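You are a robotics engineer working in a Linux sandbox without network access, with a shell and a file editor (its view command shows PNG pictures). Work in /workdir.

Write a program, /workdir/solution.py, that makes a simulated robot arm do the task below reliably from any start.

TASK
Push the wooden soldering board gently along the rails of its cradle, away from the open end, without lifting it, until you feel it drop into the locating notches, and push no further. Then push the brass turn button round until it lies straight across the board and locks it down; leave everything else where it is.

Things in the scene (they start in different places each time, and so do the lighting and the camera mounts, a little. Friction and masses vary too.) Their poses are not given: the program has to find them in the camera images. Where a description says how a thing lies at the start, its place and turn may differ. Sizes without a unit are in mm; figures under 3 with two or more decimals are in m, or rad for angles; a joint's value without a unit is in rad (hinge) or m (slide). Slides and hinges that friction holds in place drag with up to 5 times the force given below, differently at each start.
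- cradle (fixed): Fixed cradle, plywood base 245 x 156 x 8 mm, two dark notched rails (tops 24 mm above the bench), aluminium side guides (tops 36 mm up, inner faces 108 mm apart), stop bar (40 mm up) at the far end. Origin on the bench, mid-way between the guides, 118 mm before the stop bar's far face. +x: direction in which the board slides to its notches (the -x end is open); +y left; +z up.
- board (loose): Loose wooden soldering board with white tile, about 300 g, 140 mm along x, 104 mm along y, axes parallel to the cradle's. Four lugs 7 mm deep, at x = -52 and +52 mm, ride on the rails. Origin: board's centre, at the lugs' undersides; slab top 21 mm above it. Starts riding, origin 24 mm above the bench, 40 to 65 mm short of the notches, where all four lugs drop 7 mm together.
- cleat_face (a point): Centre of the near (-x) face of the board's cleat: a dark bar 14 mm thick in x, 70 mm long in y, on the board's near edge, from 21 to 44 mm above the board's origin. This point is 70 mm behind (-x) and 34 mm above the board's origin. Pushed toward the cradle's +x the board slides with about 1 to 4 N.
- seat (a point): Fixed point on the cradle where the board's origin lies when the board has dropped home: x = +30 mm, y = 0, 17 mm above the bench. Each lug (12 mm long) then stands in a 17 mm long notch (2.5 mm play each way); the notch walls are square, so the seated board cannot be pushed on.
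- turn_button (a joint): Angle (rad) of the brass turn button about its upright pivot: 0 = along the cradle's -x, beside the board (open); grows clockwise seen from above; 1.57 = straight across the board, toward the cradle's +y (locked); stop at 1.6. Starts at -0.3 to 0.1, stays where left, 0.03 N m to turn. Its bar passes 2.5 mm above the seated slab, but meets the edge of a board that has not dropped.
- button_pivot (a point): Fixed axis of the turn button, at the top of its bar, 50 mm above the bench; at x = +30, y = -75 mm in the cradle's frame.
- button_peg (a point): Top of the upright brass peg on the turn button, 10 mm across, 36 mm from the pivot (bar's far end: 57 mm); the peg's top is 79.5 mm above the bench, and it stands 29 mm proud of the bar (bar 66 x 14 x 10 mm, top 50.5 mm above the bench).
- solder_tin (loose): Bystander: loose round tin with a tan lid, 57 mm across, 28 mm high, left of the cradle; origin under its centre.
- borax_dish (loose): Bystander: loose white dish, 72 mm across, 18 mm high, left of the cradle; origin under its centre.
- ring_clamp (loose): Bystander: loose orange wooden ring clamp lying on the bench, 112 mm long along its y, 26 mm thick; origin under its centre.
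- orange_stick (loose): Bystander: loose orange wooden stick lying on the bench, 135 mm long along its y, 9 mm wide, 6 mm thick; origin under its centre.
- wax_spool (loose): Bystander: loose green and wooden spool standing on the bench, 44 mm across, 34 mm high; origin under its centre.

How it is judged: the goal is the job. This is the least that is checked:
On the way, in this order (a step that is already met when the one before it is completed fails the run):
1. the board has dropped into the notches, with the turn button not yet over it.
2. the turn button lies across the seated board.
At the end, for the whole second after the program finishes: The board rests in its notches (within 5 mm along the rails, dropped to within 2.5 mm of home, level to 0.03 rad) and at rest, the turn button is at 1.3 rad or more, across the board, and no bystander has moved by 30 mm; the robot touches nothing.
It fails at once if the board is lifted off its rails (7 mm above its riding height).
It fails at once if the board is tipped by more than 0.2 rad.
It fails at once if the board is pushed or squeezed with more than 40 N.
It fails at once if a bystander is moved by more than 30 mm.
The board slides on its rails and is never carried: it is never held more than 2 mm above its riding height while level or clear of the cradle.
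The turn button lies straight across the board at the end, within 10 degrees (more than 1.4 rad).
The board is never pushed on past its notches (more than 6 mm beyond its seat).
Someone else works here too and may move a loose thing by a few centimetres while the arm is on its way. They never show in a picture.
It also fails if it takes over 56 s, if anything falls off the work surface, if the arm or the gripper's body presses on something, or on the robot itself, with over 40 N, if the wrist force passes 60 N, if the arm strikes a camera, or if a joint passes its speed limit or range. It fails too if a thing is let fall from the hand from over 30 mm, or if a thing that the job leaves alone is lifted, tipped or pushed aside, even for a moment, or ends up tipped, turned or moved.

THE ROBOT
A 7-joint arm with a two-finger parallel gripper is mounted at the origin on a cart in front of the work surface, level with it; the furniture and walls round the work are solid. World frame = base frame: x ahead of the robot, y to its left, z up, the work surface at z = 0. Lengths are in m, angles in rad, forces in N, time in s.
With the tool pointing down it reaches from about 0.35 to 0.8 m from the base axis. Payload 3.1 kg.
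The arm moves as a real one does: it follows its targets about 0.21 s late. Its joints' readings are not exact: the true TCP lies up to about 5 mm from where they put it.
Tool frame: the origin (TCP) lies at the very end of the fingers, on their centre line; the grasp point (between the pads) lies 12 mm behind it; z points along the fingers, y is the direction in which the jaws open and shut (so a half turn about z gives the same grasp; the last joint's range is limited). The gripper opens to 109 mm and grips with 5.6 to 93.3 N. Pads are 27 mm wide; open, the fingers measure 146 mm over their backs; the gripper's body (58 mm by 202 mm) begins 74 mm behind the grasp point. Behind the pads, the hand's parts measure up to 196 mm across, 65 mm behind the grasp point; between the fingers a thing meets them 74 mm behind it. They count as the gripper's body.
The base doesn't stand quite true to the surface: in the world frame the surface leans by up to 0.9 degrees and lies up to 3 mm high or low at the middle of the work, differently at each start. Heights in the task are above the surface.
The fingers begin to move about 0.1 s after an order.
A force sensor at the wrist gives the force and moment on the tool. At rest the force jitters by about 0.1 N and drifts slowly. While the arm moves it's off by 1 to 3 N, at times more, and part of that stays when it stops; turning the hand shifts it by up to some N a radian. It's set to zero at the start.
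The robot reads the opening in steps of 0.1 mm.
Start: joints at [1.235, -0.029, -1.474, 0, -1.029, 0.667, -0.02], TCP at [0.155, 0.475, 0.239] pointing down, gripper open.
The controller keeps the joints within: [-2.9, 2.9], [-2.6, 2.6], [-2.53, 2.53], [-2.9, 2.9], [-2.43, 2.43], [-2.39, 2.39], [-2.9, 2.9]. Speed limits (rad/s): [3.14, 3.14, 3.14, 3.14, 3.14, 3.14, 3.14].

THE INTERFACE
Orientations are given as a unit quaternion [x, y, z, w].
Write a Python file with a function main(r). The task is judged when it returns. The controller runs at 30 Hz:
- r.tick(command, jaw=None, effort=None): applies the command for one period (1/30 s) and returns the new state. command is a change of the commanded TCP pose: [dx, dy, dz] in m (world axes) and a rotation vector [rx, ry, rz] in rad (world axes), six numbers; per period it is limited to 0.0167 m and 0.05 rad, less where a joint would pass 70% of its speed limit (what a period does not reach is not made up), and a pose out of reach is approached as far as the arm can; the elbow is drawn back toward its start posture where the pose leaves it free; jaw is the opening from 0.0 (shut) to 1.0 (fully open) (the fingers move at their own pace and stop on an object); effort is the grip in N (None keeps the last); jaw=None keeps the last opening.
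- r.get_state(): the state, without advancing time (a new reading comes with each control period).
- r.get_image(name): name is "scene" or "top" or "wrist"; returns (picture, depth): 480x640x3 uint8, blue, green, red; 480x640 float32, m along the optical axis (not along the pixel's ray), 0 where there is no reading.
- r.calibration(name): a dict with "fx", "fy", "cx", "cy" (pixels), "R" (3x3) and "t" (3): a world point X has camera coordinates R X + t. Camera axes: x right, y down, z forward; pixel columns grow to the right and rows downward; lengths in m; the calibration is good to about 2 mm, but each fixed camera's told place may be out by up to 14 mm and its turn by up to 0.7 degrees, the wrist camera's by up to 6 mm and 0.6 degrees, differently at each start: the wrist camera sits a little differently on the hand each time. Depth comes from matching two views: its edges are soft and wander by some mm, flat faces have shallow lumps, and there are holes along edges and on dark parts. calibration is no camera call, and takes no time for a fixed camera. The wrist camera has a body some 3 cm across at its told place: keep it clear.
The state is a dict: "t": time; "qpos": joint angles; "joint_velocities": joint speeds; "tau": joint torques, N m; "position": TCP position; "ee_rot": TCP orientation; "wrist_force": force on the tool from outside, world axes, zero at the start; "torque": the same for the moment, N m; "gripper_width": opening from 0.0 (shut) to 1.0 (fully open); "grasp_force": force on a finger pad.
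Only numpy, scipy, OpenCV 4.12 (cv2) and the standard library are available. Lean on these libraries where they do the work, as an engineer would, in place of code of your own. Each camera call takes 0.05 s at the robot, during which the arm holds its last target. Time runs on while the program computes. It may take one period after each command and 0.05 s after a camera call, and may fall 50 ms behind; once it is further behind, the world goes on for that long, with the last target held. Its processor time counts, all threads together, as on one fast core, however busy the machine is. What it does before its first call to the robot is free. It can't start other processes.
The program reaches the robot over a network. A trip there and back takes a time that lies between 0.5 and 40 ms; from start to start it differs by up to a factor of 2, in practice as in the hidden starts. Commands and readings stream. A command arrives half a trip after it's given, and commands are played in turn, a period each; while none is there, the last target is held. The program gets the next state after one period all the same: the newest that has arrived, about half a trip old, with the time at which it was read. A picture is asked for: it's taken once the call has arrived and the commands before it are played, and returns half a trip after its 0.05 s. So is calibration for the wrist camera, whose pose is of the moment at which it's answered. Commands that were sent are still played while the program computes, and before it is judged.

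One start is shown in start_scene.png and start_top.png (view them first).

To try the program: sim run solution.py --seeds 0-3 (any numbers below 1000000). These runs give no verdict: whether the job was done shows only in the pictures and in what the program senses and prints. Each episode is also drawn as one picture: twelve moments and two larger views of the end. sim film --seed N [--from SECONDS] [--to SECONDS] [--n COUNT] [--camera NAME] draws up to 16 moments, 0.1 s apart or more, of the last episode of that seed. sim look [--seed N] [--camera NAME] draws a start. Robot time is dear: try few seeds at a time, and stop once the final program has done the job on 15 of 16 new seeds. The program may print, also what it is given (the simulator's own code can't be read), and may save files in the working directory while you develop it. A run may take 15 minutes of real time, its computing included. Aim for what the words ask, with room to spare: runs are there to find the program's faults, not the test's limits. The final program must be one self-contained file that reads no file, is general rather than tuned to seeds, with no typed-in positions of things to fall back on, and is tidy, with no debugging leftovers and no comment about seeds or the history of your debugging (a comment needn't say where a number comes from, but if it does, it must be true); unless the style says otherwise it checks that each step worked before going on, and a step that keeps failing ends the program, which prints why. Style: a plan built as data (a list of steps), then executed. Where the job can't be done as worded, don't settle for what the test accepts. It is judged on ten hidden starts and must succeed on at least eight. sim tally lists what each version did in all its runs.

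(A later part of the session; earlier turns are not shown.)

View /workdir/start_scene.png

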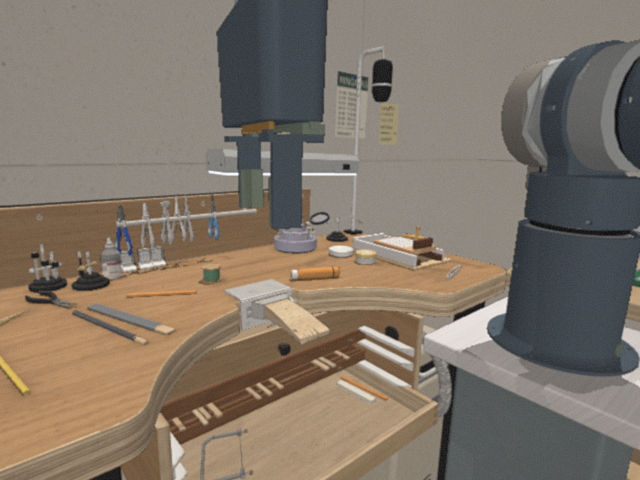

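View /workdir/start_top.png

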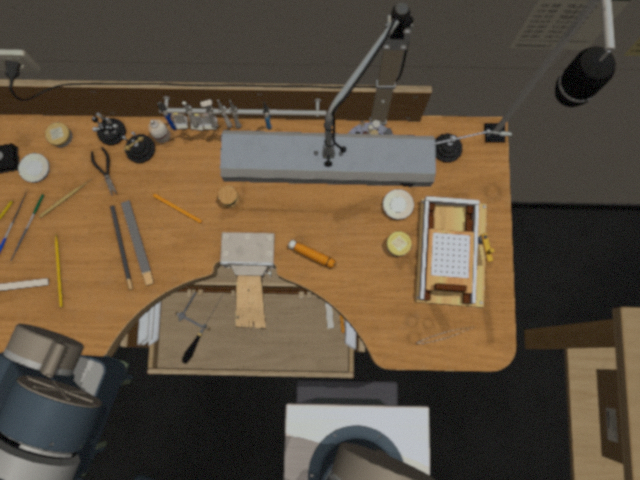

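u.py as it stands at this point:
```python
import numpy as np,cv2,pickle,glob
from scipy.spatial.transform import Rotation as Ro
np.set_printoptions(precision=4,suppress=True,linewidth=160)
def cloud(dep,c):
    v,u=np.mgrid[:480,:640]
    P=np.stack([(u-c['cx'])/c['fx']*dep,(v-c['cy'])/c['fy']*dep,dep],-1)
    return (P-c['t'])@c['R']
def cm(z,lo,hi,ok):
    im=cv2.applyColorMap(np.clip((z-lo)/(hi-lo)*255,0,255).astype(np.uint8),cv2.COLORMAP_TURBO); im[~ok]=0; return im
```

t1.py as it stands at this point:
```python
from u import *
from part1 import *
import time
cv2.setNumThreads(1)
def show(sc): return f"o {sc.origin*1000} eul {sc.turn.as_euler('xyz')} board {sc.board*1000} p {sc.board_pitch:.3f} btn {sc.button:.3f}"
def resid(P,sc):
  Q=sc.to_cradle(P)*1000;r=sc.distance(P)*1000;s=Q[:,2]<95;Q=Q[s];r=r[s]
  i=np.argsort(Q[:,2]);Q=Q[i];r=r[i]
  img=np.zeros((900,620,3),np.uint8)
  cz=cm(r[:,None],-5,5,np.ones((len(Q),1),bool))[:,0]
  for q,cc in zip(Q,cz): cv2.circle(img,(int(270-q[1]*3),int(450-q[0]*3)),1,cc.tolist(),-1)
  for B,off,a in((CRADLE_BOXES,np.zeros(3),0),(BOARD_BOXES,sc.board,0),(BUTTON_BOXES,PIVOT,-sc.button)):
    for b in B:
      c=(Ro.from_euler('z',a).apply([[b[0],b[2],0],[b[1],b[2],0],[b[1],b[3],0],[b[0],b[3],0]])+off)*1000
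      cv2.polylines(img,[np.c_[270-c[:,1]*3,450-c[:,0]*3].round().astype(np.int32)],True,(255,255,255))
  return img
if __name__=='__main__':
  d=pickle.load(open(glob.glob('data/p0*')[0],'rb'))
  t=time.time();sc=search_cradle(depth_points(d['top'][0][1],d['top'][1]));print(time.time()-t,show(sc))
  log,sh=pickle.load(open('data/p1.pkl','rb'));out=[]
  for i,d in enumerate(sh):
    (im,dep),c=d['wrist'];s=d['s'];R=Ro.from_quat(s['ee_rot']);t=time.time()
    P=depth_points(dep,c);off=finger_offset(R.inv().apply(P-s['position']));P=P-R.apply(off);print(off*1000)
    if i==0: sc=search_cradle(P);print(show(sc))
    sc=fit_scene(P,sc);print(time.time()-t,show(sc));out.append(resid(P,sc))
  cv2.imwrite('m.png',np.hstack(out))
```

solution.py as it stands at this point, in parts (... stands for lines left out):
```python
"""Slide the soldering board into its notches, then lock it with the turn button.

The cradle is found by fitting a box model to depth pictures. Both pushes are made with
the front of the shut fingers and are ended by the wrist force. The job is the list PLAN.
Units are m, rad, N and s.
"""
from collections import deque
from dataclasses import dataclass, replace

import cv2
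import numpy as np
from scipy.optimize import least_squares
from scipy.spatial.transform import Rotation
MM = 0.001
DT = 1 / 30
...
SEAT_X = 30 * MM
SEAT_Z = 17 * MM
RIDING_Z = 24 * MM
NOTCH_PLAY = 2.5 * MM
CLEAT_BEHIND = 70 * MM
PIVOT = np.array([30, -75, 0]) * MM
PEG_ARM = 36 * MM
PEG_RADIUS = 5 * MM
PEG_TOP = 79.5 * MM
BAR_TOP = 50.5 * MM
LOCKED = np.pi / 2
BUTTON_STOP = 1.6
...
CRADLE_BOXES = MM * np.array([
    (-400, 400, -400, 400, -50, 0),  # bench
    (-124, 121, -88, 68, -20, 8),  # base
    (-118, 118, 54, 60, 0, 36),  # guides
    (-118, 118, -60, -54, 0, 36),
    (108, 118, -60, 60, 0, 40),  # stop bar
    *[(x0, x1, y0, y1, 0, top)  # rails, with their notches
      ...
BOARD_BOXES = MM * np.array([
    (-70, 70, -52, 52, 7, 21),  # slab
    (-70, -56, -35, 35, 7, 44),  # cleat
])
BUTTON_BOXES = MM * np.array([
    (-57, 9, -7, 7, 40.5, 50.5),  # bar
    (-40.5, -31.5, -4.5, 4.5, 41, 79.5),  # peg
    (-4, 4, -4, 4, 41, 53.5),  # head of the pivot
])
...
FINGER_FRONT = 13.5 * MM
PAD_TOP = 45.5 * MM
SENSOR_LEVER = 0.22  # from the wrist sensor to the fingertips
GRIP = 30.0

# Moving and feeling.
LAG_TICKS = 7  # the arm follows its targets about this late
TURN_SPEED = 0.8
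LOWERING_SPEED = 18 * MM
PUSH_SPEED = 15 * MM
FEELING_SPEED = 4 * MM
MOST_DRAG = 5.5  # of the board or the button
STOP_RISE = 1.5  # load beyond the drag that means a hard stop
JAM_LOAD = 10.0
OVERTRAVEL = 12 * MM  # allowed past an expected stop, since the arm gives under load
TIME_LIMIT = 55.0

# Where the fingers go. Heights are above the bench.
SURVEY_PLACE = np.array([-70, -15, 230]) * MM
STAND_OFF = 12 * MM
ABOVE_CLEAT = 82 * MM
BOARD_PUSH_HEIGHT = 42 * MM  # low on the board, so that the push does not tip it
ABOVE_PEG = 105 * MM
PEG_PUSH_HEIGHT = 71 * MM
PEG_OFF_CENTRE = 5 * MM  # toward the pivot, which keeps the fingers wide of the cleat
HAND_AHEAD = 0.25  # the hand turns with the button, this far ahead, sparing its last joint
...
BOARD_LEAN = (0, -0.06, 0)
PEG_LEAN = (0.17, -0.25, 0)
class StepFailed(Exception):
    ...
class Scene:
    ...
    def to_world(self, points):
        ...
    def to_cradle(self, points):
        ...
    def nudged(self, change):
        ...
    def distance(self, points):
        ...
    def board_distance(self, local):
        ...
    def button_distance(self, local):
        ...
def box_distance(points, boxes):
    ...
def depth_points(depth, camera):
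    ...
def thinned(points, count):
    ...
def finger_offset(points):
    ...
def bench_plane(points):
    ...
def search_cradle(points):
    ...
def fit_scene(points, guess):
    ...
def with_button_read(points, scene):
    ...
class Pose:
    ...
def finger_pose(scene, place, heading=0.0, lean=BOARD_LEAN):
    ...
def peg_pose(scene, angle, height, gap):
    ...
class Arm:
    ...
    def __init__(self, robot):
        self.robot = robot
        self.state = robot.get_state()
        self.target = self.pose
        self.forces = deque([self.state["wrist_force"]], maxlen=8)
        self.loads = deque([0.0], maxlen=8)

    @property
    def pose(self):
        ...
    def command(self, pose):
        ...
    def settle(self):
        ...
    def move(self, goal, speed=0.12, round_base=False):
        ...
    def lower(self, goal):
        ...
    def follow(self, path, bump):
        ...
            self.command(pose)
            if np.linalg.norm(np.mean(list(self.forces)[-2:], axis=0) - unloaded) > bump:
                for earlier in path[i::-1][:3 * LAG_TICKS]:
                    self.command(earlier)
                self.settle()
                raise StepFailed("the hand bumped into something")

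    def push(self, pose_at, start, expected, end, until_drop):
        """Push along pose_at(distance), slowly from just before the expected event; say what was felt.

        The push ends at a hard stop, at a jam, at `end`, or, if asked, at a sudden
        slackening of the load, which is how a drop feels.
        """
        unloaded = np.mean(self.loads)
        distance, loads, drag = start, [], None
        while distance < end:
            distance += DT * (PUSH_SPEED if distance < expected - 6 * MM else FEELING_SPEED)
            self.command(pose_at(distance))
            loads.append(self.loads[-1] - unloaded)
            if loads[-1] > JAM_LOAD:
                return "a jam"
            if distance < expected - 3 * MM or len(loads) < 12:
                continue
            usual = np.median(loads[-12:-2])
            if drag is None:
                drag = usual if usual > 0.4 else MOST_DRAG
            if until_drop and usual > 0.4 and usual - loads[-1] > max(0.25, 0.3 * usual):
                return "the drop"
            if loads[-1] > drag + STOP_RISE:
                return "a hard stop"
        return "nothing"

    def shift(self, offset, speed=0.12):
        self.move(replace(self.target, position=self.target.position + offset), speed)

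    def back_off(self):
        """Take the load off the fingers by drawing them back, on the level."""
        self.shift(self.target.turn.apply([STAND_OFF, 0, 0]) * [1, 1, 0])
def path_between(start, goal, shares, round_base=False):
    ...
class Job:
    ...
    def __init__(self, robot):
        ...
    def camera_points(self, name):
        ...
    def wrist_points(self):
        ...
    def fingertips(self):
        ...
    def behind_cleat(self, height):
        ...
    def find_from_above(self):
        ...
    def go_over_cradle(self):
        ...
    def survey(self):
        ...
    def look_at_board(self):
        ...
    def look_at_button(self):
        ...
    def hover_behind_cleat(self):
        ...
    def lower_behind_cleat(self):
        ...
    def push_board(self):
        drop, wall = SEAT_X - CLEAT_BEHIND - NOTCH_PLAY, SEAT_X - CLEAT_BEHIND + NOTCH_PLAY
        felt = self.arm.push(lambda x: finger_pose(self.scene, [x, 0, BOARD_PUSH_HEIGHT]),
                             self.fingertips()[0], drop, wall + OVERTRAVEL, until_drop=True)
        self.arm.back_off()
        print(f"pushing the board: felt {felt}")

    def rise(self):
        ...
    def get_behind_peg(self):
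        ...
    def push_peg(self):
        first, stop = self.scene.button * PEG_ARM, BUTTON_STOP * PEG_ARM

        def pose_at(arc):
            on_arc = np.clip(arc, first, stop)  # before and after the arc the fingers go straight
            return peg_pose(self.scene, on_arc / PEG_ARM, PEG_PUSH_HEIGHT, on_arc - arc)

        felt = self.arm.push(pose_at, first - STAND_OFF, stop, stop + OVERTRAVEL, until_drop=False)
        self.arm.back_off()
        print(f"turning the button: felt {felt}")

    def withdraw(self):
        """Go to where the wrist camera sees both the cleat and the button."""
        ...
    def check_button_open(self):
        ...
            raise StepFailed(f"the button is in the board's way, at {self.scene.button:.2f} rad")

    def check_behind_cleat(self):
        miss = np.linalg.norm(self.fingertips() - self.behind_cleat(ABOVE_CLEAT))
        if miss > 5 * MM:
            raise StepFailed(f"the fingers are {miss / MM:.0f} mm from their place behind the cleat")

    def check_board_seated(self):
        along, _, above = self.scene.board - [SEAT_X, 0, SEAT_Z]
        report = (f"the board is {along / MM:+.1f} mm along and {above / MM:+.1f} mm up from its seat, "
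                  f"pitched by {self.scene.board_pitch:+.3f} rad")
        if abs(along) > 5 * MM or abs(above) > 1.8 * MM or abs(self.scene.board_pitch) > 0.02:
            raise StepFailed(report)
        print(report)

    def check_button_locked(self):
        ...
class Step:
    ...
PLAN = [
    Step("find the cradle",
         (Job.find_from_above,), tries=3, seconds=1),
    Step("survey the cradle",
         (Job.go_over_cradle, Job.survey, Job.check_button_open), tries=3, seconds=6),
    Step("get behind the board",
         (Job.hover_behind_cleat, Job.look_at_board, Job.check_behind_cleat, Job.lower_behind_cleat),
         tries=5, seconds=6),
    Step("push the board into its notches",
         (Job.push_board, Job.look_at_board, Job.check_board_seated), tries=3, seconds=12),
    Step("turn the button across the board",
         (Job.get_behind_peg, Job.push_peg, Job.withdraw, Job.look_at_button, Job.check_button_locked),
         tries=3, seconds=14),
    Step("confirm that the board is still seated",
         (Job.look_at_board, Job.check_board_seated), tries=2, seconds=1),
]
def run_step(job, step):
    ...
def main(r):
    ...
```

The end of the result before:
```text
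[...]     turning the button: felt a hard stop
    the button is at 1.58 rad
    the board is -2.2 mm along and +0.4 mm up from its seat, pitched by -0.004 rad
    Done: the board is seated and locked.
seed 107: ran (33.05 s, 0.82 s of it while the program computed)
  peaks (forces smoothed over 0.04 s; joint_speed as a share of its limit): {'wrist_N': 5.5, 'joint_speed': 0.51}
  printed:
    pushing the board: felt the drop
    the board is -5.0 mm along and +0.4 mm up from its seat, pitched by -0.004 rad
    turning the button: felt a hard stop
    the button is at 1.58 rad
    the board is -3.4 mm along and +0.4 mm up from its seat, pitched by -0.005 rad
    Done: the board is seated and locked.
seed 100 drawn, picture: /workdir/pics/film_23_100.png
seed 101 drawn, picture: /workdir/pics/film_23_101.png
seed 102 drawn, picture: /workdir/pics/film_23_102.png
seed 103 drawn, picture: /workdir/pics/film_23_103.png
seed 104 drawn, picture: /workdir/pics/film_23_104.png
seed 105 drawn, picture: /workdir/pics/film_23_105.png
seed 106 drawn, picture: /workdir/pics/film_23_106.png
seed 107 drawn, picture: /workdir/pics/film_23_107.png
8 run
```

```bash
cd /workdir; mv data/d_* old; cat solution.py dev_tail.py > dev.py; sim run dev.py --seeds 105,107; cat > a9.py <<'E'
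from u import *
from solution import *
import t1
out=[]
for f in sorted(glob.glob('data/d_*')):
  log,im,scs=pickle.load(open(f,'rb'));o,q=scs['lower_behind_cleat'];R=Ro.from_quat(q).inv();print(o)
  for t,c,s in [l for l in log if l[0]=='push_board'][::2]:
    H=Ro.from_quat(s['ee_rot']);p=R.apply(s['position']+H.apply([-FINGER_FRONT,0,0])-o)*1000
    if p[0]>-45.5: print(round(s['t'],2),p.round(1),R.apply(s['wrist_force']).round(1),(H.inv().apply(s['torque'])/.22).round(2))
  for i,(n,(rgb,dep),s,c) in enumerate(im[1:4]):
    H=Ro.from_quat(s['ee_rot']);P=depth_points(dep,c)
    if i==0: off=finger_offset(H.inv().apply(P-s['position']))
    P-=H.apply(off)
    if i==0: sc=with_button_read(P,fit_scene(P,search_cradle(P)))
    sc=fit_scene(P,sc)
  out.append(t1.resid(P,sc))
cv2.imwrite('m.png',np.hstack(out))
E
python3 a9.py
```

View /workdir/m.png

```text
seed 105: ran (38.43 s, 0.92 s of it while the program computed)
  peaks (forces smoothed over 0.04 s; joint_speed as a share of its limit): {'wrist_N': 11.55, 'joint_speed': 0.52}
  printed:
      0.0 find_from_above o [ 5.56e+02 -1.36e+02 -4.00e-01] eul [ 0.    0.   -0.05] board [-22.   0.  24.] p 0.000 btn 0.000 
      4.1 survey o [ 541.9 -149.8   -0.8] eul [ 0.003  0.011 -0.049] board [-25.1  -0.4  24.4] p -0.001 btn -0.020 [ 0.6 -6.7 -0.8]
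      6.5 look_at_board o [ 5.419e+02 -1.504e+02 -5.000e-01] eul [ 0.004  0.011 -0.049] board [-25.5  -0.1  24.4] p -0.003 btn -0.020 
    pushing the board: felt the drop
      15.7 look_at_board o [ 5.411e+02 -1.502e+02 -2.000e-01] eul [ 0.008  0.01  -0.051] board [26.8  4.1 21.5] p -0.000 btn -0.020 
    push the board into its notches, try 1 of 3: the board is -3.2 mm along and +4.5 mm up from its seat, pitched by -0.000 rad
    pushing the board: felt a hard stop
      20.9 look_at_board o [ 5.418e+02 -1.503e+02 -4.000e-01] eul [ 0.003  0.011 -0.05 ] board [31.5 -0.4 17.5] p -0.003 btn -0.020 
    the board is +1.5 mm along and +0.5 mm up from its seat, pitched by -0.003 rad
    turning the button: felt a hard stop
      36.3 look_at_button o [ 542.1 -150.    -0.6] eul [ 0.003  0.011 -0.047] board [31.4  0.3 17.5] p -0.003 btn 1.597 
    the button is at 1.60 rad
      36.9 look_at_board o [ 5.42e+02 -1.50e+02 -5.00e-01] eul [ 0.003  0.011 -0.047] board [31.5  0.7 17.4] p -0.002 btn 1.597 
    the board is +1.5 mm along and +0.4 mm up from its seat, pitched by -0.002 rad
    Done: the board is seated and locked.
seed 107: ran (33.62 s, 0.89 s of it while the program computed)
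  peaks (forces smoothed over 0.04 s; joint_speed as a share of its limit): {'wrist_N': 5.64, 'joint_speed': 0.5}
  printed:
      0.0 find_from_above o [ 4.96e+02 -2.04e+02 -3.00e-01] eul [0.   0.   0.05] board [-22.   0.  24.] p 0.000 btn 0.000 
      4.3 survey o [ 492.1 -185.5   -1.1] eul [0.006 0.004 0.043] board [-23.4  -0.5  24.2] p -0.002 btn -0.203 [ 1.4 -2.7  2. ]
      6.7 look_at_board o [ 491.7 -186.8   -1.4] eul [0.006 0.004 0.04 ] board [-23.3  -1.   24.4] p -0.003 btn -0.203 
    pushing the board: felt the drop
      15.7 look_at_board o [ 491.7 -186.9   -1.6] eul [0.005 0.004 0.039] board [26.4 -0.2 17.4] p -0.004 btn -0.203 
    the board is -3.6 mm along and +0.4 mm up from its seat, pitched by -0.004 rad
    turning the button: felt a hard stop
      31.5 look_at_button o [ 492.3 -186.2   -1.5] eul [0.005 0.004 0.039] board [26.8 -0.4 17.4] p -0.003 btn 1.573 
    the button is at 1.57 rad
      32.1 look_at_board o [ 492.4 -186.3   -1.5] eul [0.005 0.004 0.041] board [26.8 -0.  17.4] p -0.004 btn 1.573 
    the board is -3.2 mm along and +0.4 mm up from its seat, pitched by -0.004 rad
    Done: the board is seated and locked.
seed 105 drawn, picture: /workdir/pics/film_25_105.png
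seed 107 drawn, picture: /workdir/pics/film_25_107.png
2 run
[ 0.4917 -0.1868 -0.0014]
14.31 [-45.2   0.1  41.8] [-1.4  0.2 -0.4] [ 0.14  1.1  -0.2 ]
14.38 [-45.    0.1  41.8] [-1.3  0.1 -0.5] [ 0.1   1.08 -0.12]
14.44 [-44.7   0.1  41.8] [-1.3 -0.  -0.6] [ 0.11  1.08 -0.17]
14.51 [-44.4   0.1  41.8] [-1.1  0.3 -0.5] [ 0.16  1.09 -0.2 ]
14.57 [-44.1   0.1  41.8] [-1.3  0.6 -0.3] [ 0.25  1.04 -0.22]
14.64 [-43.7   0.   41.9] [-0.6  0.5 -0.2] [ 0.01  1.1  -0.06]
14.71 [-43.6   0.1  41.9] [-0.8  0.4 -0.2] [ 0.34  1.19 -0.07]
14.78 [-43.4   0.1  41.8] [-0.4  0.4 -0.1] [-0.02  0.46 -0.07]
14.84 [-43.3   0.   42. ] [-0.2  0.8 -0. ] [ 0.04  0.55 -0.14]
14.91 [-43.7   0.2  42. ] [ 0.3  0.8 -0.2] [ 0.11  0.03 -0.16]
[ 0.5419 -0.1504 -0.0005]
14.17 [-45.4   0.1  41.8] [ 0.  -1.3 -0.8] [ 0.17  1.39 -0.12]
14.23 [-45.2   0.   41.8] [-0.2 -1.  -0.6] [ 0.14  1.4  -0.16]
14.3 [-44.9   0.   41.8] [-0.3 -1.2 -0.8] [ 0.14  1.39 -0.14]
14.37 [-44.6   0.   41.8] [-0.1 -0.9 -0.8] [ 0.18  1.33 -0.14]
14.43 [-44.4   0.   41.8] [ 0.2 -1.2 -0.8] [ 0.2   1.32 -0.17]
14.5 [-44.1   0.   41.8] [ 0.1 -1.3 -0.8] [ 0.26  1.27 -0.13]
14.57 [-43.6  -0.   41.9] [ 0.1 -1.4 -0.7] [ 0.04  1.22 -0.17]
14.63 [-43.5   0.   41.9] [-0.2 -1.3 -0.1] [ 0.22  1.36 -0.21]
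14.7 [-43.5   0.   41.8] [-0.5 -1.2  0. ] [ 0.15  1.39 -0.17]
14.77 [-43.4   0.   41.9] [-0.2 -1.2 -0.1] [ 0.06  1.28 -0.2 ]
14.83 [-43.8   0.1  41.9] [ 1.5 -1.4 -0.1] [ 0.23  0.17 -0.16]
17.42 [-45.3   0.2  42.3] [ 0.9 -1.2 -0.3] [ 0.17  0.58 -0.12]
17.48 [-45.    0.2  42.3] [ 0.8 -1.1 -0.2] [ 0.17  0.55 -0.12]
17.55 [-44.7   0.3  42.3] [ 0.9 -1.  -0.1] [ 0.15  0.59 -0.11]
17.62 [-44.5   0.3  42.3] [ 0.5 -1.  -0.1] [ 0.18  0.54 -0.15]
17.68 [-44.2   0.3  42.3] [ 0.5 -1.1 -0.2] [ 0.15  0.55 -0.07]
17.75 [-44.    0.3  42.3] [ 0.6 -0.9 -0.1] [ 0.17  0.53 -0.11]
17.82 [-43.7   0.3  42.3] [ 0.5 -1.2  0.1] [ 0.12  0.6  -0.11]
17.88 [-43.5   0.3  42.3] [ 0.4 -1.1  0.2] [ 0.19  0.91 -0.1 ]
17.95 [-43.5   0.3  42.2] [ 0.1 -1.5  0.4] [ 0.3   1.24 -0.12]
18.02 [-43.4   0.3  42.2] [-0.3 -1.2  0.7] [ 0.25  1.56 -0.1 ]
18.08 [-42.8   0.3  42.2] [ 0.6 -1.3 -0.3] [ 0.23  1.03 -0.13]
18.15 [-42.7   0.3  42.2] [-0.7 -1.3  0.3] [ 0.27  1.57 -0.17]
18.22 [-42.5   0.4  42.2] [-0.5 -1.4  0.2] [ 0.15  1.51 -0.14]
18.28 [-42.    0.3  42.2] [-0.2 -1.6 -0.4] [ 0.14  1.39 -0.17]
18.35 [-41.7   0.3  42.2] [-0.3 -1.5 -0.4] [ 0.16  1.4  -0.18]
18.42 [-41.4   0.3  42.2] [-0.2 -1.5 -0.3] [ 0.16  1.43 -0.12]
18.48 [-41.1   0.3  42.2] [-0.1 -1.5 -0.5] [ 0.16  1.42 -0.19]
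18.55 [-40.8   0.3  42.2] [-0.1 -1.5 -0.7] [ 0.19  1.39 -0.16]
18.62 [-40.6   0.3  42.2] [ 0.1 -1.2 -0.7] [ 0.15  1.39 -0.12]
18.68 [-40.3   0.3  42.3] [ 0.2 -1.1 -0.7] [ 0.1   1.46 -0.08]
18.75 [-40.    0.3  42.3] [ 0.2 -1.2 -0.4] [ 0.14  1.49 -0.12]
18.82 [-39.7   0.3  42.3] [ 0.1 -1.2 -0.5] [ 0.15  1.39 -0.13]
18.88 [-39.4   0.3  42.3] [ 0.1 -1.  -0.6] [ 0.13  1.39 -0.09]
18.95 [-39.2   0.3  42.3] [ 0.1 -1.  -0.9] [ 0.17  1.38 -0.08]
19.02 [-38.9   0.3  42.3] [-0.  -1.  -1.1] [ 0.2   1.39 -0.1 ]
19.08 [-38.7   0.3  42.3] [-0.3 -1.2 -0.7] [ 0.33  1.74 -0.07]
19.15 [-38.7   0.3  42.3] [-0.9 -1.3 -0.4] [ 0.24  2.1  -0.1 ]
19.22 [-38.7   0.4  42.2] [-1.4 -1.2  0.2] [-0.    2.55 -0.09]
19.28 [-38.6   0.4  42.2] [-1.8 -0.7  1.1] [-0.07  3.12 -0.07]
19.35 [-38.5   0.4  42.2] [-2.3 -0.8  1.5] [-0.18  3.71 -0.01]
19.42 [-38.5   0.5  42.2] [-2.9 -0.8  2.7] [-0.32  4.43  0.05]
19.48 [-38.4   0.5  42.2] [-4.  -0.6  3.4] [-0.38  5.27  0.05]
19.55 [-38.3   0.5  42.2] [-4.9 -0.7  4.6] [-0.48  6.05  0.13]
19.62 [-38.3   0.5  42.2] [-5.5 -0.7  5. ] [-0.39  6.42  0.06]
19.68 [-38.3   0.6  42.1] [-6.2 -0.8  5.5] [-0.26  6.84  0.12]
19.75 [-38.3   0.6  42.2] [-6.5 -0.7  6.2] [-0.15  7.31  0.16]
19.82 [-38.3   0.6  42.1] [-7.1 -0.5  6.8] [-0.05  7.77  0.21]
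19.88 [-38.3   0.5  42.1] [-7.5 -0.8  7.3] [0.07 8.15 0.27]
19.95 [-38.3   0.6  42.1] [-7.7 -0.9  7.6] [0.15 8.46 0.26]
20.02 [-38.3   0.6  42.1] [-7.7 -0.7  7.6] [0.1  8.38 0.27]
20.08 [-38.3   0.6  42.1] [-6.5 -0.9  7. ] [0.17 7.62 0.27]
20.15 [-38.3   0.6  42.1] [-4.  -1.7  3.7] [0.76 5.21 0.17]
20.22 [-38.4   0.5  42.2] [-0.1 -0.8 -0.2] [-0.49  1.47 -0.12]
20.28 [-39.4   0.1  42.6] [ 1.2 -2.  -0.1] [ 0.13  0.31 -0.18]
20.35 [-42.1   0.   42.8] [ 0.7 -1.5  0.2] [ 0.13  0.74 -0.12]
20.42 [-44.1   0.1  42.7] [ 1.  -1.4  0.3] [ 0.11  0.82 -0.1 ]
20.48 [-45.   -0.1  42.6] [ 1.1 -1.1  0.2] [ 0.07  0.64 -0.13]
```

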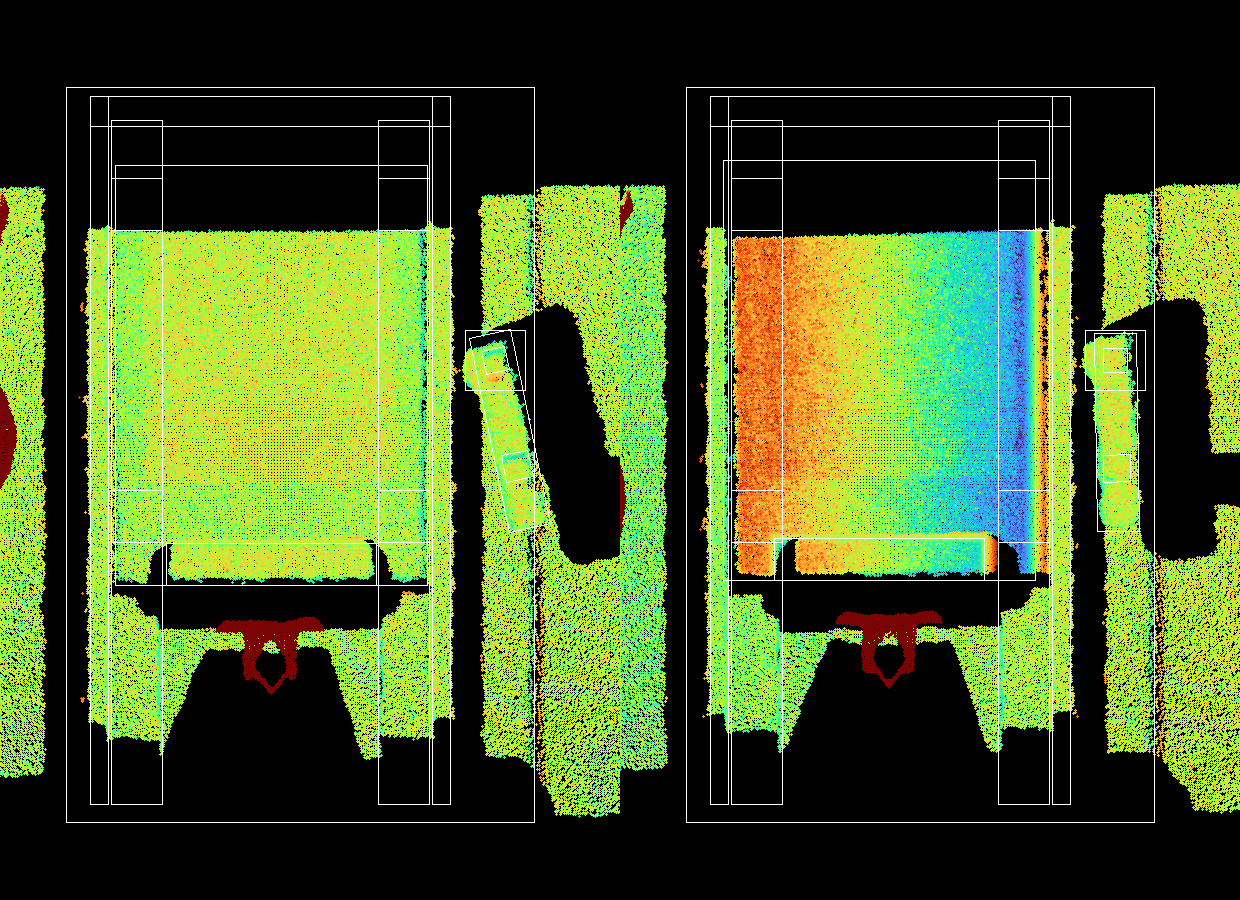

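```bash
cd /workdir; python3 - <<'E'
s=open('solution.py').read()
def rep(a,b):
    global s
    assert s.count(a)==1,a
    s=s.replace(a,b)
a=s.index("    def push(self"); b=s.index("    def shift(")
s=s[:a]+'''    def push(self, thing, pose_at, start, expected, end, until_drop):
        """Push a thing along pose_at(distance), slowly near the expected event; say what was felt.

        The push ends at a hard stop, at a jam, at `end`, or, if asked, at a sudden
        slackening of the load, which is how a drop feels.
        """
        unloaded = np.mean(self.loads)
        distance, loads, drag = start, [], None
        while distance < end:
            distance += DT * (PUSH_SPEED if distance < expected - 6 * MM else FEELING_SPEED)
            self.command(pose_at(distance))
            loads.append(self.loads[-1] - unloaded)
            if loads[-1] > JAM_LOAD:
                return "a jam"
            if distance < expected - 3 * MM or len(loads) < 12:
                continue
            usual = np.median(loads[-12:-2])
            touching = usual > TOUCH_LOAD
            if drag is None:
                if touching:
                    self.drags[thing] = max(usual, self.drags.get(thing, 0))
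                drag = self.drags.get(thing, MOST_DRAG)
            if until_drop and touching and usual - loads[-1] > max(0.25, 0.3 * usual):
                return "the drop"
            if loads[-1] > drag + STOP_RISE:
                return "a hard stop"
        return "nothing"

'''+s[b:]
rep("        self.loads = deque([0.0], maxlen=8)\n","        self.loads = deque([0.0], maxlen=8)\n        self.drags = {}  # the load that each thing pushed so far took to move\n")
rep("MOST_DRAG = 5.5  # of the board or the button\n","TOUCH_LOAD = 0.4\nMOST_DRAG = 5.5  # of the board or the button, assumed until it has been felt\n")
rep("self.arm.push(lambda x:",'self.arm.push("board", lambda x:')
rep("self.arm.push(pose_at, first - STAND_OFF, stop, stop + OVERTRAVEL, until_drop=False)",'self.arm.push("button", pose_at, first - STAND_OFF, stop, stop + OVERTRAVEL,\n                             until_drop=False)')
rep("abs(along) > 5 * MM","abs(along) > 7 * MM")
rep("    def check_board_seated(self):\n",'    def check_board_seated(self):\n        """Only the notches let the board sink, so its height is the finer test."""\n')
rep("are ended by the wrist force.","are ended by the wrist sensor.")
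open('solution.py','w').write(s)
E
sim run solution.py --seeds 105 && sim run solution.py --seeds 200-207
```

```text
seed 105: ran (37.7 s, 0.89 s of it while the program computed)
  peaks (forces smoothed over 0.04 s; joint_speed as a share of its limit): {'wrist_N': 7.62, 'joint_speed': 0.52}
  printed:
    pushing the board: felt the drop
    push the board into its notches, try 1 of 3: the board is -4.0 mm along and +4.3 mm up from its seat, pitched by +0.006 rad
    pushing the board: felt a hard stop
    the board is +0.8 mm along and +0.4 mm up from its seat, pitched by -0.003 rad
    turning the button: felt a hard stop
    the button is at 1.58 rad
    the board is +1.0 mm along and +0.5 mm up from its seat, pitched by -0.003 rad
    Done: the board is seated and locked.
seed 105 drawn, picture: /workdir/pics/film_26_105.png
1 run
seed 200: ran (37.23 s, 0.91 s of it while the program computed)
  peaks (forces smoothed over 0.04 s; joint_speed as a share of its limit): {'wrist_N': 6.92, 'joint_speed': 0.51}
  printed:
    pushing the board: felt the drop
    push the board into its notches, try 1 of 3: the board is -5.4 mm along and +4.4 mm up from its seat, pitched by +0.001 rad
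    pushing the board: felt a hard stop
    the board is +0.9 mm along and +0.4 mm up from its seat, pitched by -0.003 rad
    turning the button: felt a hard stop
    the button is at 1.59 rad
    the board is +0.9 mm along and +0.4 mm up from its seat, pitched by -0.004 rad
    Done: the board is seated and locked.
seed 201: ran (33.65 s, 0.72 s of it while the program computed)
  peaks (forces smoothed over 0.04 s; joint_speed as a share of its limit): {'wrist_N': 6.58, 'joint_speed': 0.51}
  printed:
    pushing the board: felt the drop
    the board is -3.6 mm along and +0.5 mm up from its seat, pitched by -0.004 rad
    turning the button: felt a hard stop
    the button is at 1.58 rad
    the board is -1.9 mm along and +0.4 mm up from its seat, pitched by -0.003 rad
    Done: the board is seated and locked.
seed 202: ran (34.08 s, 0.78 s of it while the program computed)
  peaks (forces smoothed over 0.04 s; joint_speed as a share of its limit): {'wrist_N': 6.46, 'joint_speed': 0.51}
  printed:
    pushing the board: felt the drop
    the board is -2.3 mm along and +0.5 mm up from its seat, pitched by -0.003 rad
    turning the button: felt a hard stop
    the button is at 1.61 rad
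    the board is -2.9 mm along and +0.5 mm up from its seat, pitched by -0.003 rad
    Done: the board is seated and locked.
seed 203: ran (33.37 s, 0.82 s of it while the program computed)
  peaks (forces smoothed over 0.04 s; joint_speed as a share of its limit): {'wrist_N': 8.9, 'joint_speed': 0.54}
  printed:
    pushing the board: felt the drop
    the board is -1.9 mm along and +0.4 mm up from its seat, pitched by -0.004 rad
    turning the button: felt a hard stop
    the button is at 1.59 rad
    the board is -3.2 mm along and +0.4 mm up from its seat, pitched by -0.003 rad
    Done: the board is seated and locked.
seed 204: ran (34.15 s, 0.82 s of it while the program computed)
  peaks (forces smoothed over 0.04 s; joint_speed as a share of its limit): {'wrist_N': 8.2, 'joint_speed': 0.54}
  printed:
    pushing the board: felt the drop
    the board is -0.7 mm along and +0.5 mm up from its seat, pitched by -0.003 rad
    turning the button: felt a hard stop
    the button is at 1.58 rad
    the board is -2.3 mm along and +0.5 mm up from its seat, pitched by -0.003 rad
    Done: the board is seated and locked.
seed 205: ran (33.2 s, 0.86 s of it while the program computed)
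  peaks (forces smoothed over 0.04 s; joint_speed as a share of its limit): {'wrist_N': 7.62, 'joint_speed': 0.5}
  printed:
    pushing the board: felt the drop
    the board is -4.9 mm along and +0.4 mm up from its seat, pitched by -0.003 rad
    turning the button: felt a hard stop
    the button is at 1.58 rad
    the board is -2.7 mm along and +0.5 mm up from its seat, pitched by -0.004 rad
    Done: the board is seated and locked.
seed 206: ran (33.32 s, 0.9 s of it while the program computed)
  peaks (forces smoothed over 0.04 s; joint_speed as a share of its limit): {'wrist_N': 8.03, 'joint_speed': 0.53}
  printed:
    pushing the board: felt the drop
    the board is -2.3 mm along and +0.4 mm up from its seat, pitched by -0.005 rad
    turning the button: felt a hard stop
    the button is at 1.58 rad
    the board is -3.0 mm along and +0.3 mm up from its seat, pitched by -0.003 rad
    Done: the board is seated and locked.
seed 207: ran (32.89 s, 0.85 s of it while the program computed)
  peaks (forces smoothed over 0.04 s; joint_speed as a share of its limit): {'wrist_N': 7.68, 'joint_speed': 0.5}
  printed:
    pushing the board: felt the drop
    the board is -4.4 mm along and +0.4 mm up from its seat, pitched by -0.004 rad
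    turning the button: felt a hard stop
    the button is at 1.58 rad
    the board is -2.7 mm along and +0.4 mm up from its seat, pitched by -0.004 rad
    Done: the board is seated and locked.
seed 200 drawn, picture: /workdir/pics/film_34_200.png
seed 201 drawn, picture: /workdir/pics/film_34_201.png
seed 202 drawn, picture: /workdir/pics/film_34_202.png
seed 203 drawn, picture: /workdir/pics/film_34_203.png
seed 204 drawn, picture: /workdir/pics/film_34_204.png
seed 205 drawn, picture: /workdir/pics/film_34_205.png
seed 206 drawn, picture: /workdir/pics/film_34_206.png
seed 207 drawn, picture: /workdir/pics/film_34_207.png
8 run
```

```bash
cd /workdir; sim run solution.py --seeds 208-215 | grep -v drawn; python3 - <<'E'
import cv2,glob,numpy as np
t=[]
for s in range(200,216):
    im=cv2.imread(sorted(glob.glob(f'pics/film_*_{s}.png'))[-1])[675:1030,40:520].copy()
    cv2.putText(im,str(s),(5,345),0,.8,(0,255,255),2);t.append(im)
cv2.imwrite('m.png',np.vstack([np.hstack(t[i:i+4]) for i in range(0,16,4)]))
E
sim tally
```

View /workdir/m.png

```text
seed 208: ran (34.43 s, 0.81 s of it while the program computed)
  peaks (forces smoothed over 0.04 s; joint_speed as a share of its limit): {'wrist_N': 8.33, 'joint_speed': 0.53}
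  printed:
    pushing the board: felt the drop
    the board is -3.8 mm along and +0.4 mm up from its seat, pitched by -0.003 rad
    turning the button: felt a hard stop
    the button is at 1.58 rad
    the board is -3.3 mm along and +0.5 mm up from its seat, pitched by -0.003 rad
    Done: the board is seated and locked.
seed 209: ran (34.97 s, 0.88 s of it while the program computed)
  peaks (forces smoothed over 0.04 s; joint_speed as a share of its limit): {'wrist_N': 7.73, 'joint_speed': 0.52}
  printed:
    pushing the board: felt the drop
    the board is -3.6 mm along and +0.4 mm up from its seat, pitched by -0.004 rad
    turning the button: felt a hard stop
    the button is at 1.58 rad
    the board is -3.9 mm along and +0.4 mm up from its seat, pitched by -0.003 rad
    Done: the board is seated and locked.
seed 210: ran (32.52 s, 0.86 s of it while the program computed)
  peaks (forces smoothed over 0.04 s; joint_speed as a share of its limit): {'wrist_N': 6.0, 'joint_speed': 0.54}
  printed:
    pushing the board: felt the drop
    the board is -3.6 mm along and +0.5 mm up from its seat, pitched by -0.003 rad
    turning the button: felt a hard stop
    the button is at 1.58 rad
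    the board is -2.1 mm along and +0.5 mm up from its seat, pitched by -0.002 rad
    Done: the board is seated and locked.
seed 211: ran (33.49 s, 0.84 s of it while the program computed)
  peaks (forces smoothed over 0.04 s; joint_speed as a share of its limit): {'wrist_N': 7.02, 'joint_speed': 0.52}
  printed:
    pushing the board: felt the drop
    the board is -4.5 mm along and +0.4 mm up from its seat, pitched by -0.004 rad
    turning the button: felt a hard stop
    the button is at 1.59 rad
    the board is -3.2 mm along and +0.4 mm up from its seat, pitched by -0.004 rad
    Done: the board is seated and locked.
seed 212: ran (34.53 s, 0.81 s of it while the program computed)
  peaks (forces smoothed over 0.04 s; joint_speed as a share of its limit): {'wrist_N': 7.81, 'joint_speed': 0.51}
  printed:
    pushing the board: felt the drop
    the board is -2.6 mm along and +0.3 mm up from its seat, pitched by -0.004 rad
    turning the button: felt a hard stop
    the button is at 1.57 rad
    the board is -2.6 mm along and +0.3 mm up from its seat, pitched by -0.003 rad
    Done: the board is seated and locked.
seed 213: ran (32.26 s, 0.82 s of it while the program computed)
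  peaks (forces smoothed over 0.04 s; joint_speed as a share of its limit): {'wrist_N': 7.68, 'joint_speed': 0.51}
  printed:
    pushing the board: felt the drop
    the board is -4.7 mm along and +0.4 mm up from its seat, pitched by -0.004 rad
    turning the button: felt a hard stop
    the button is at 1.57 rad
    the board is -3.3 mm along and +0.5 mm up from its seat, pitched by -0.004 rad
    Done: the board is seated and locked.
seed 214: ran (33.28 s, 0.78 s of it while the program computed)
  peaks (forces smoothed over 0.04 s; joint_speed as a share of its limit): {'wrist_N': 5.83, 'joint_speed': 0.51}
  printed:
    pushing the board: felt the drop
    the board is -3.6 mm along and +0.5 mm up from its seat, pitched by -0.003 rad
    turning the button: felt a hard stop
    the button is at 1.58 rad
    the board is -3.1 mm along and +0.5 mm up from its seat, pitched by -0.004 rad
    Done: the board is seated and locked.
seed 215: ran (32.87 s, 0.81 s of it while the program computed)
  peaks (forces smoothed over 0.04 s; joint_speed as a share of its limit): {'wrist_N': 7.64, 'joint_speed': 0.5}
  printed:
    pushing the board: felt the drop
    the board is -2.9 mm along and +0.5 mm up from its seat, pitched by -0.004 rad
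    turning the button: felt a hard stop
    the button is at 1.58 rad
    the board is -2.9 mm along and +0.4 mm up from its seat, pitched by -0.004 rad
    Done: the board is seated and locked.
8 run
version 1, probe0.py: 1 runs, on seeds 1; peak wrist force 0 N, highest fall 0 mm, largest shift of a thing to be left alone 0 mm
version 2, probe1.py: 1 runs, on seeds 1; peak wrist force 1 N, highest fall 0 mm, largest shift of a thing to be left alone 0 mm
version 3, probe2.py: 2 runs, on seeds 2-3; peak wrist force 14 N, highest fall 1 mm, largest shift of a thing to be left alone 0 mm
version 4, dev.py: 2 runs, on seeds 1-2; peak wrist force 7 N, highest fall 2 mm, largest shift of a thing to be left alone 0 mm
version 5, dev.py: 6 runs, on seeds 4-9; peak wrist force 11 N, highest fall 1 mm, largest shift of a thing to be left alone 0 mm
version 6, dev.py: 2 runs, on seeds 5,8; peak wrist force 11 N, highest fall 0 mm, largest shift of a thing to be left alone 0 mm
version 7, dev2.py: 1 runs, on seeds 10; peak wrist force 23 N, highest fall 2 mm, largest shift of a thing to be left alone 0 mm
version 8, solution.py: 8 runs, on seeds 100-107; peak wrist force 12 N, highest fall 0 mm, largest shift of a thing to be left alone 0 mm
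version 9, dev.py: 2 runs, on seeds 105,107; peak wrist force 12 N, highest fall 0 mm, largest shift of a thing to be left alone 0 mm
version 10, solution.py as it stands: 17 runs, on seeds 105,200-215; peak wrist force 9 N, highest fall 1 mm, largest shift of a thing to be left alone 0 mm
```

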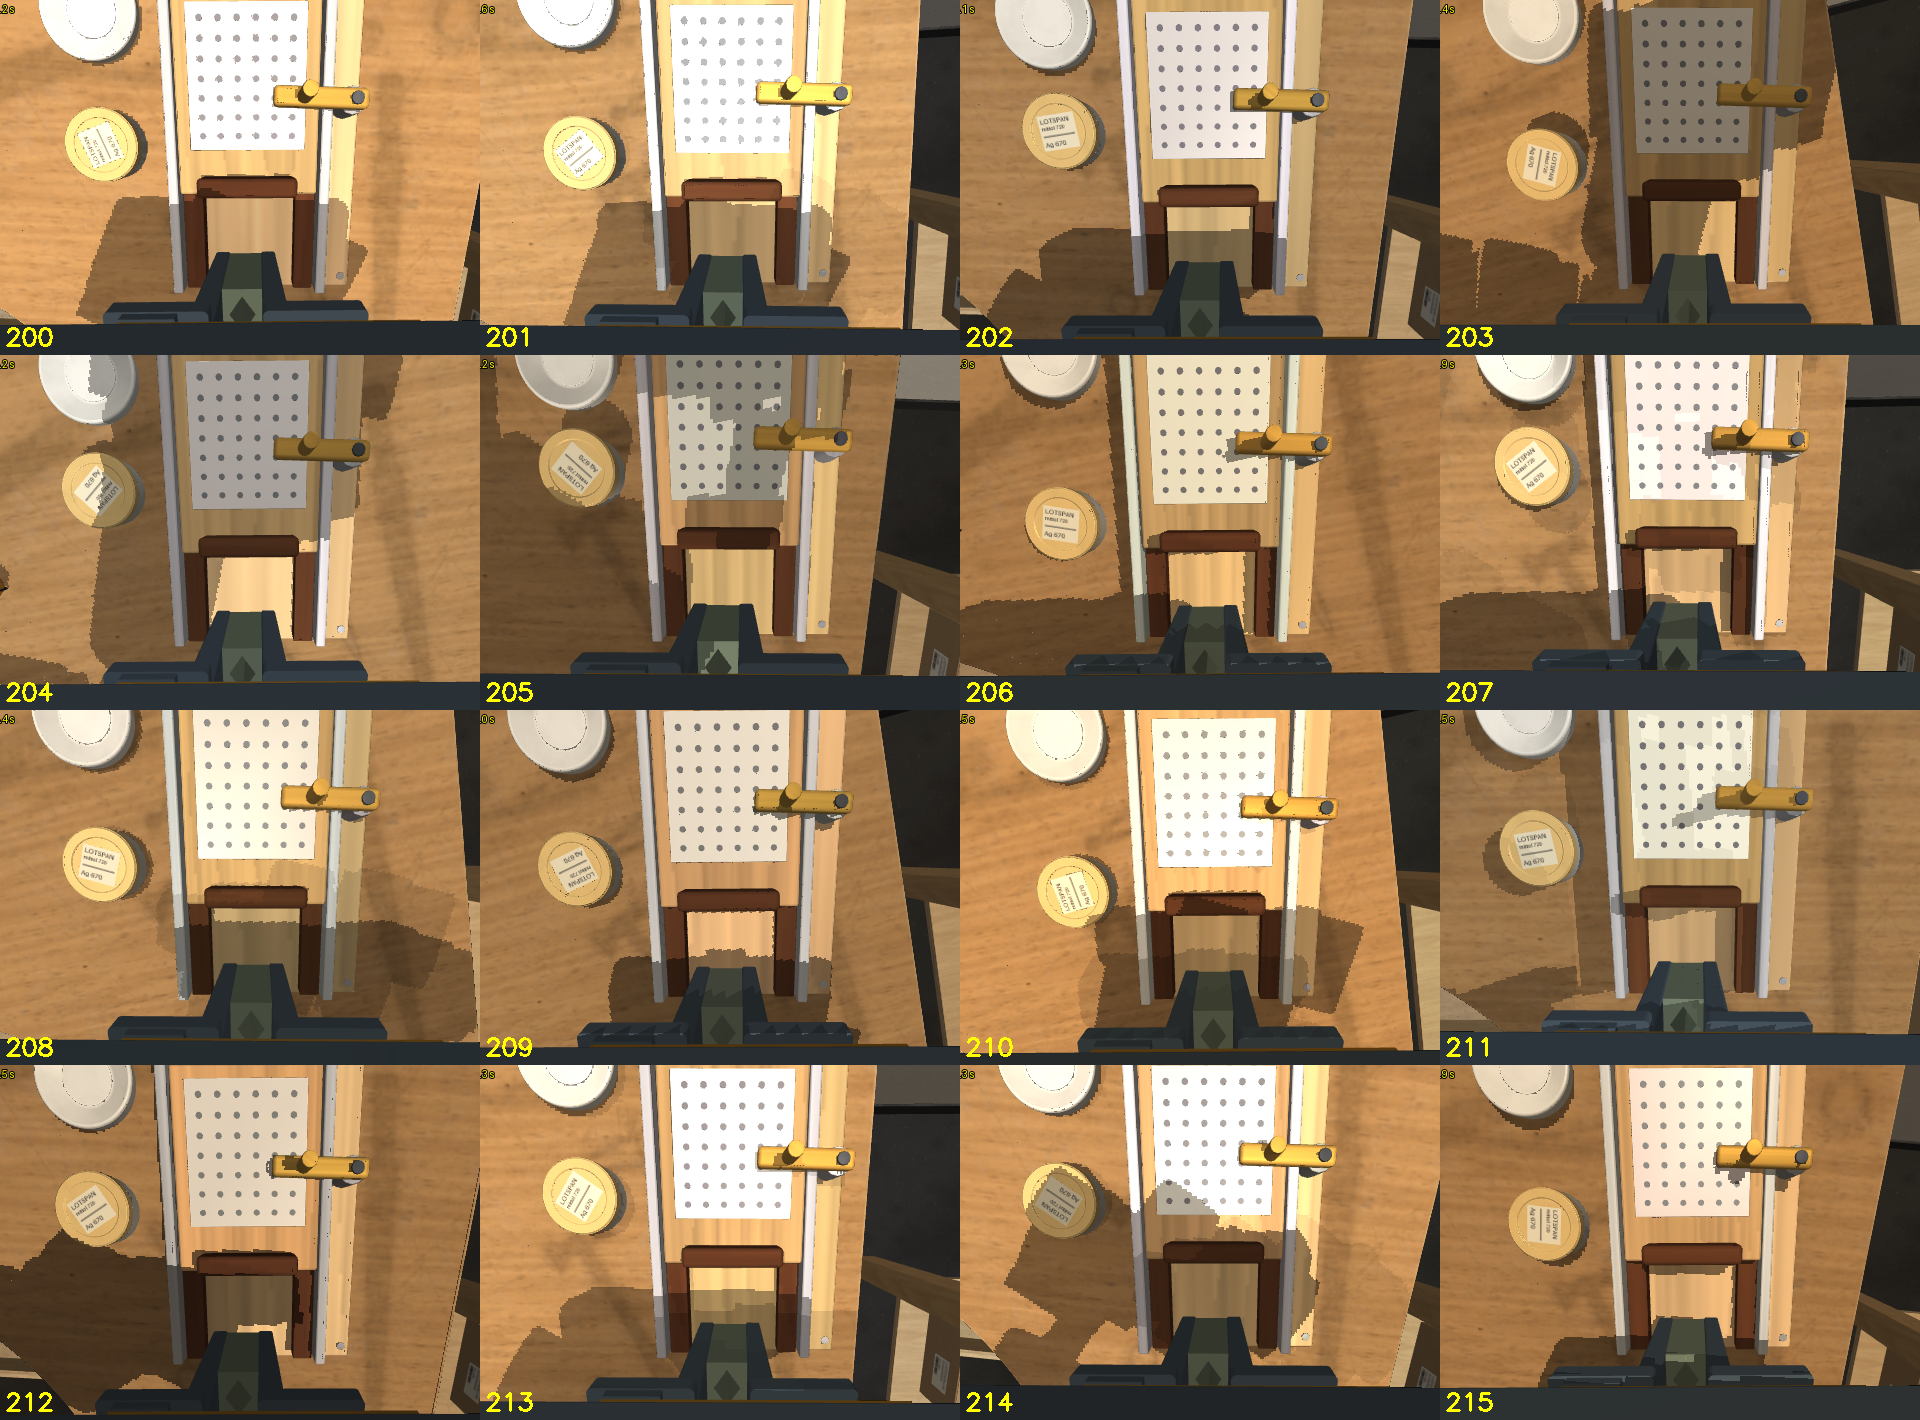

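```bash
cd /workdir; rm -rf a[0-9].py t1.py u.py part[12].py probe*.py dev*.py inj.py m.png m2.png data old __pycache__; ls; wc -l solution.py; sim tally | tail -1
```

```text
pics
solution.py
start_scene.png
start_top.png
542 solution.py
version 10, solution.py as it stands: 17 runs, on seeds 105,200-215; peak wrist force 9 N, highest fall 1 mm, largest shift of a thing to be left alone 0 mm
```

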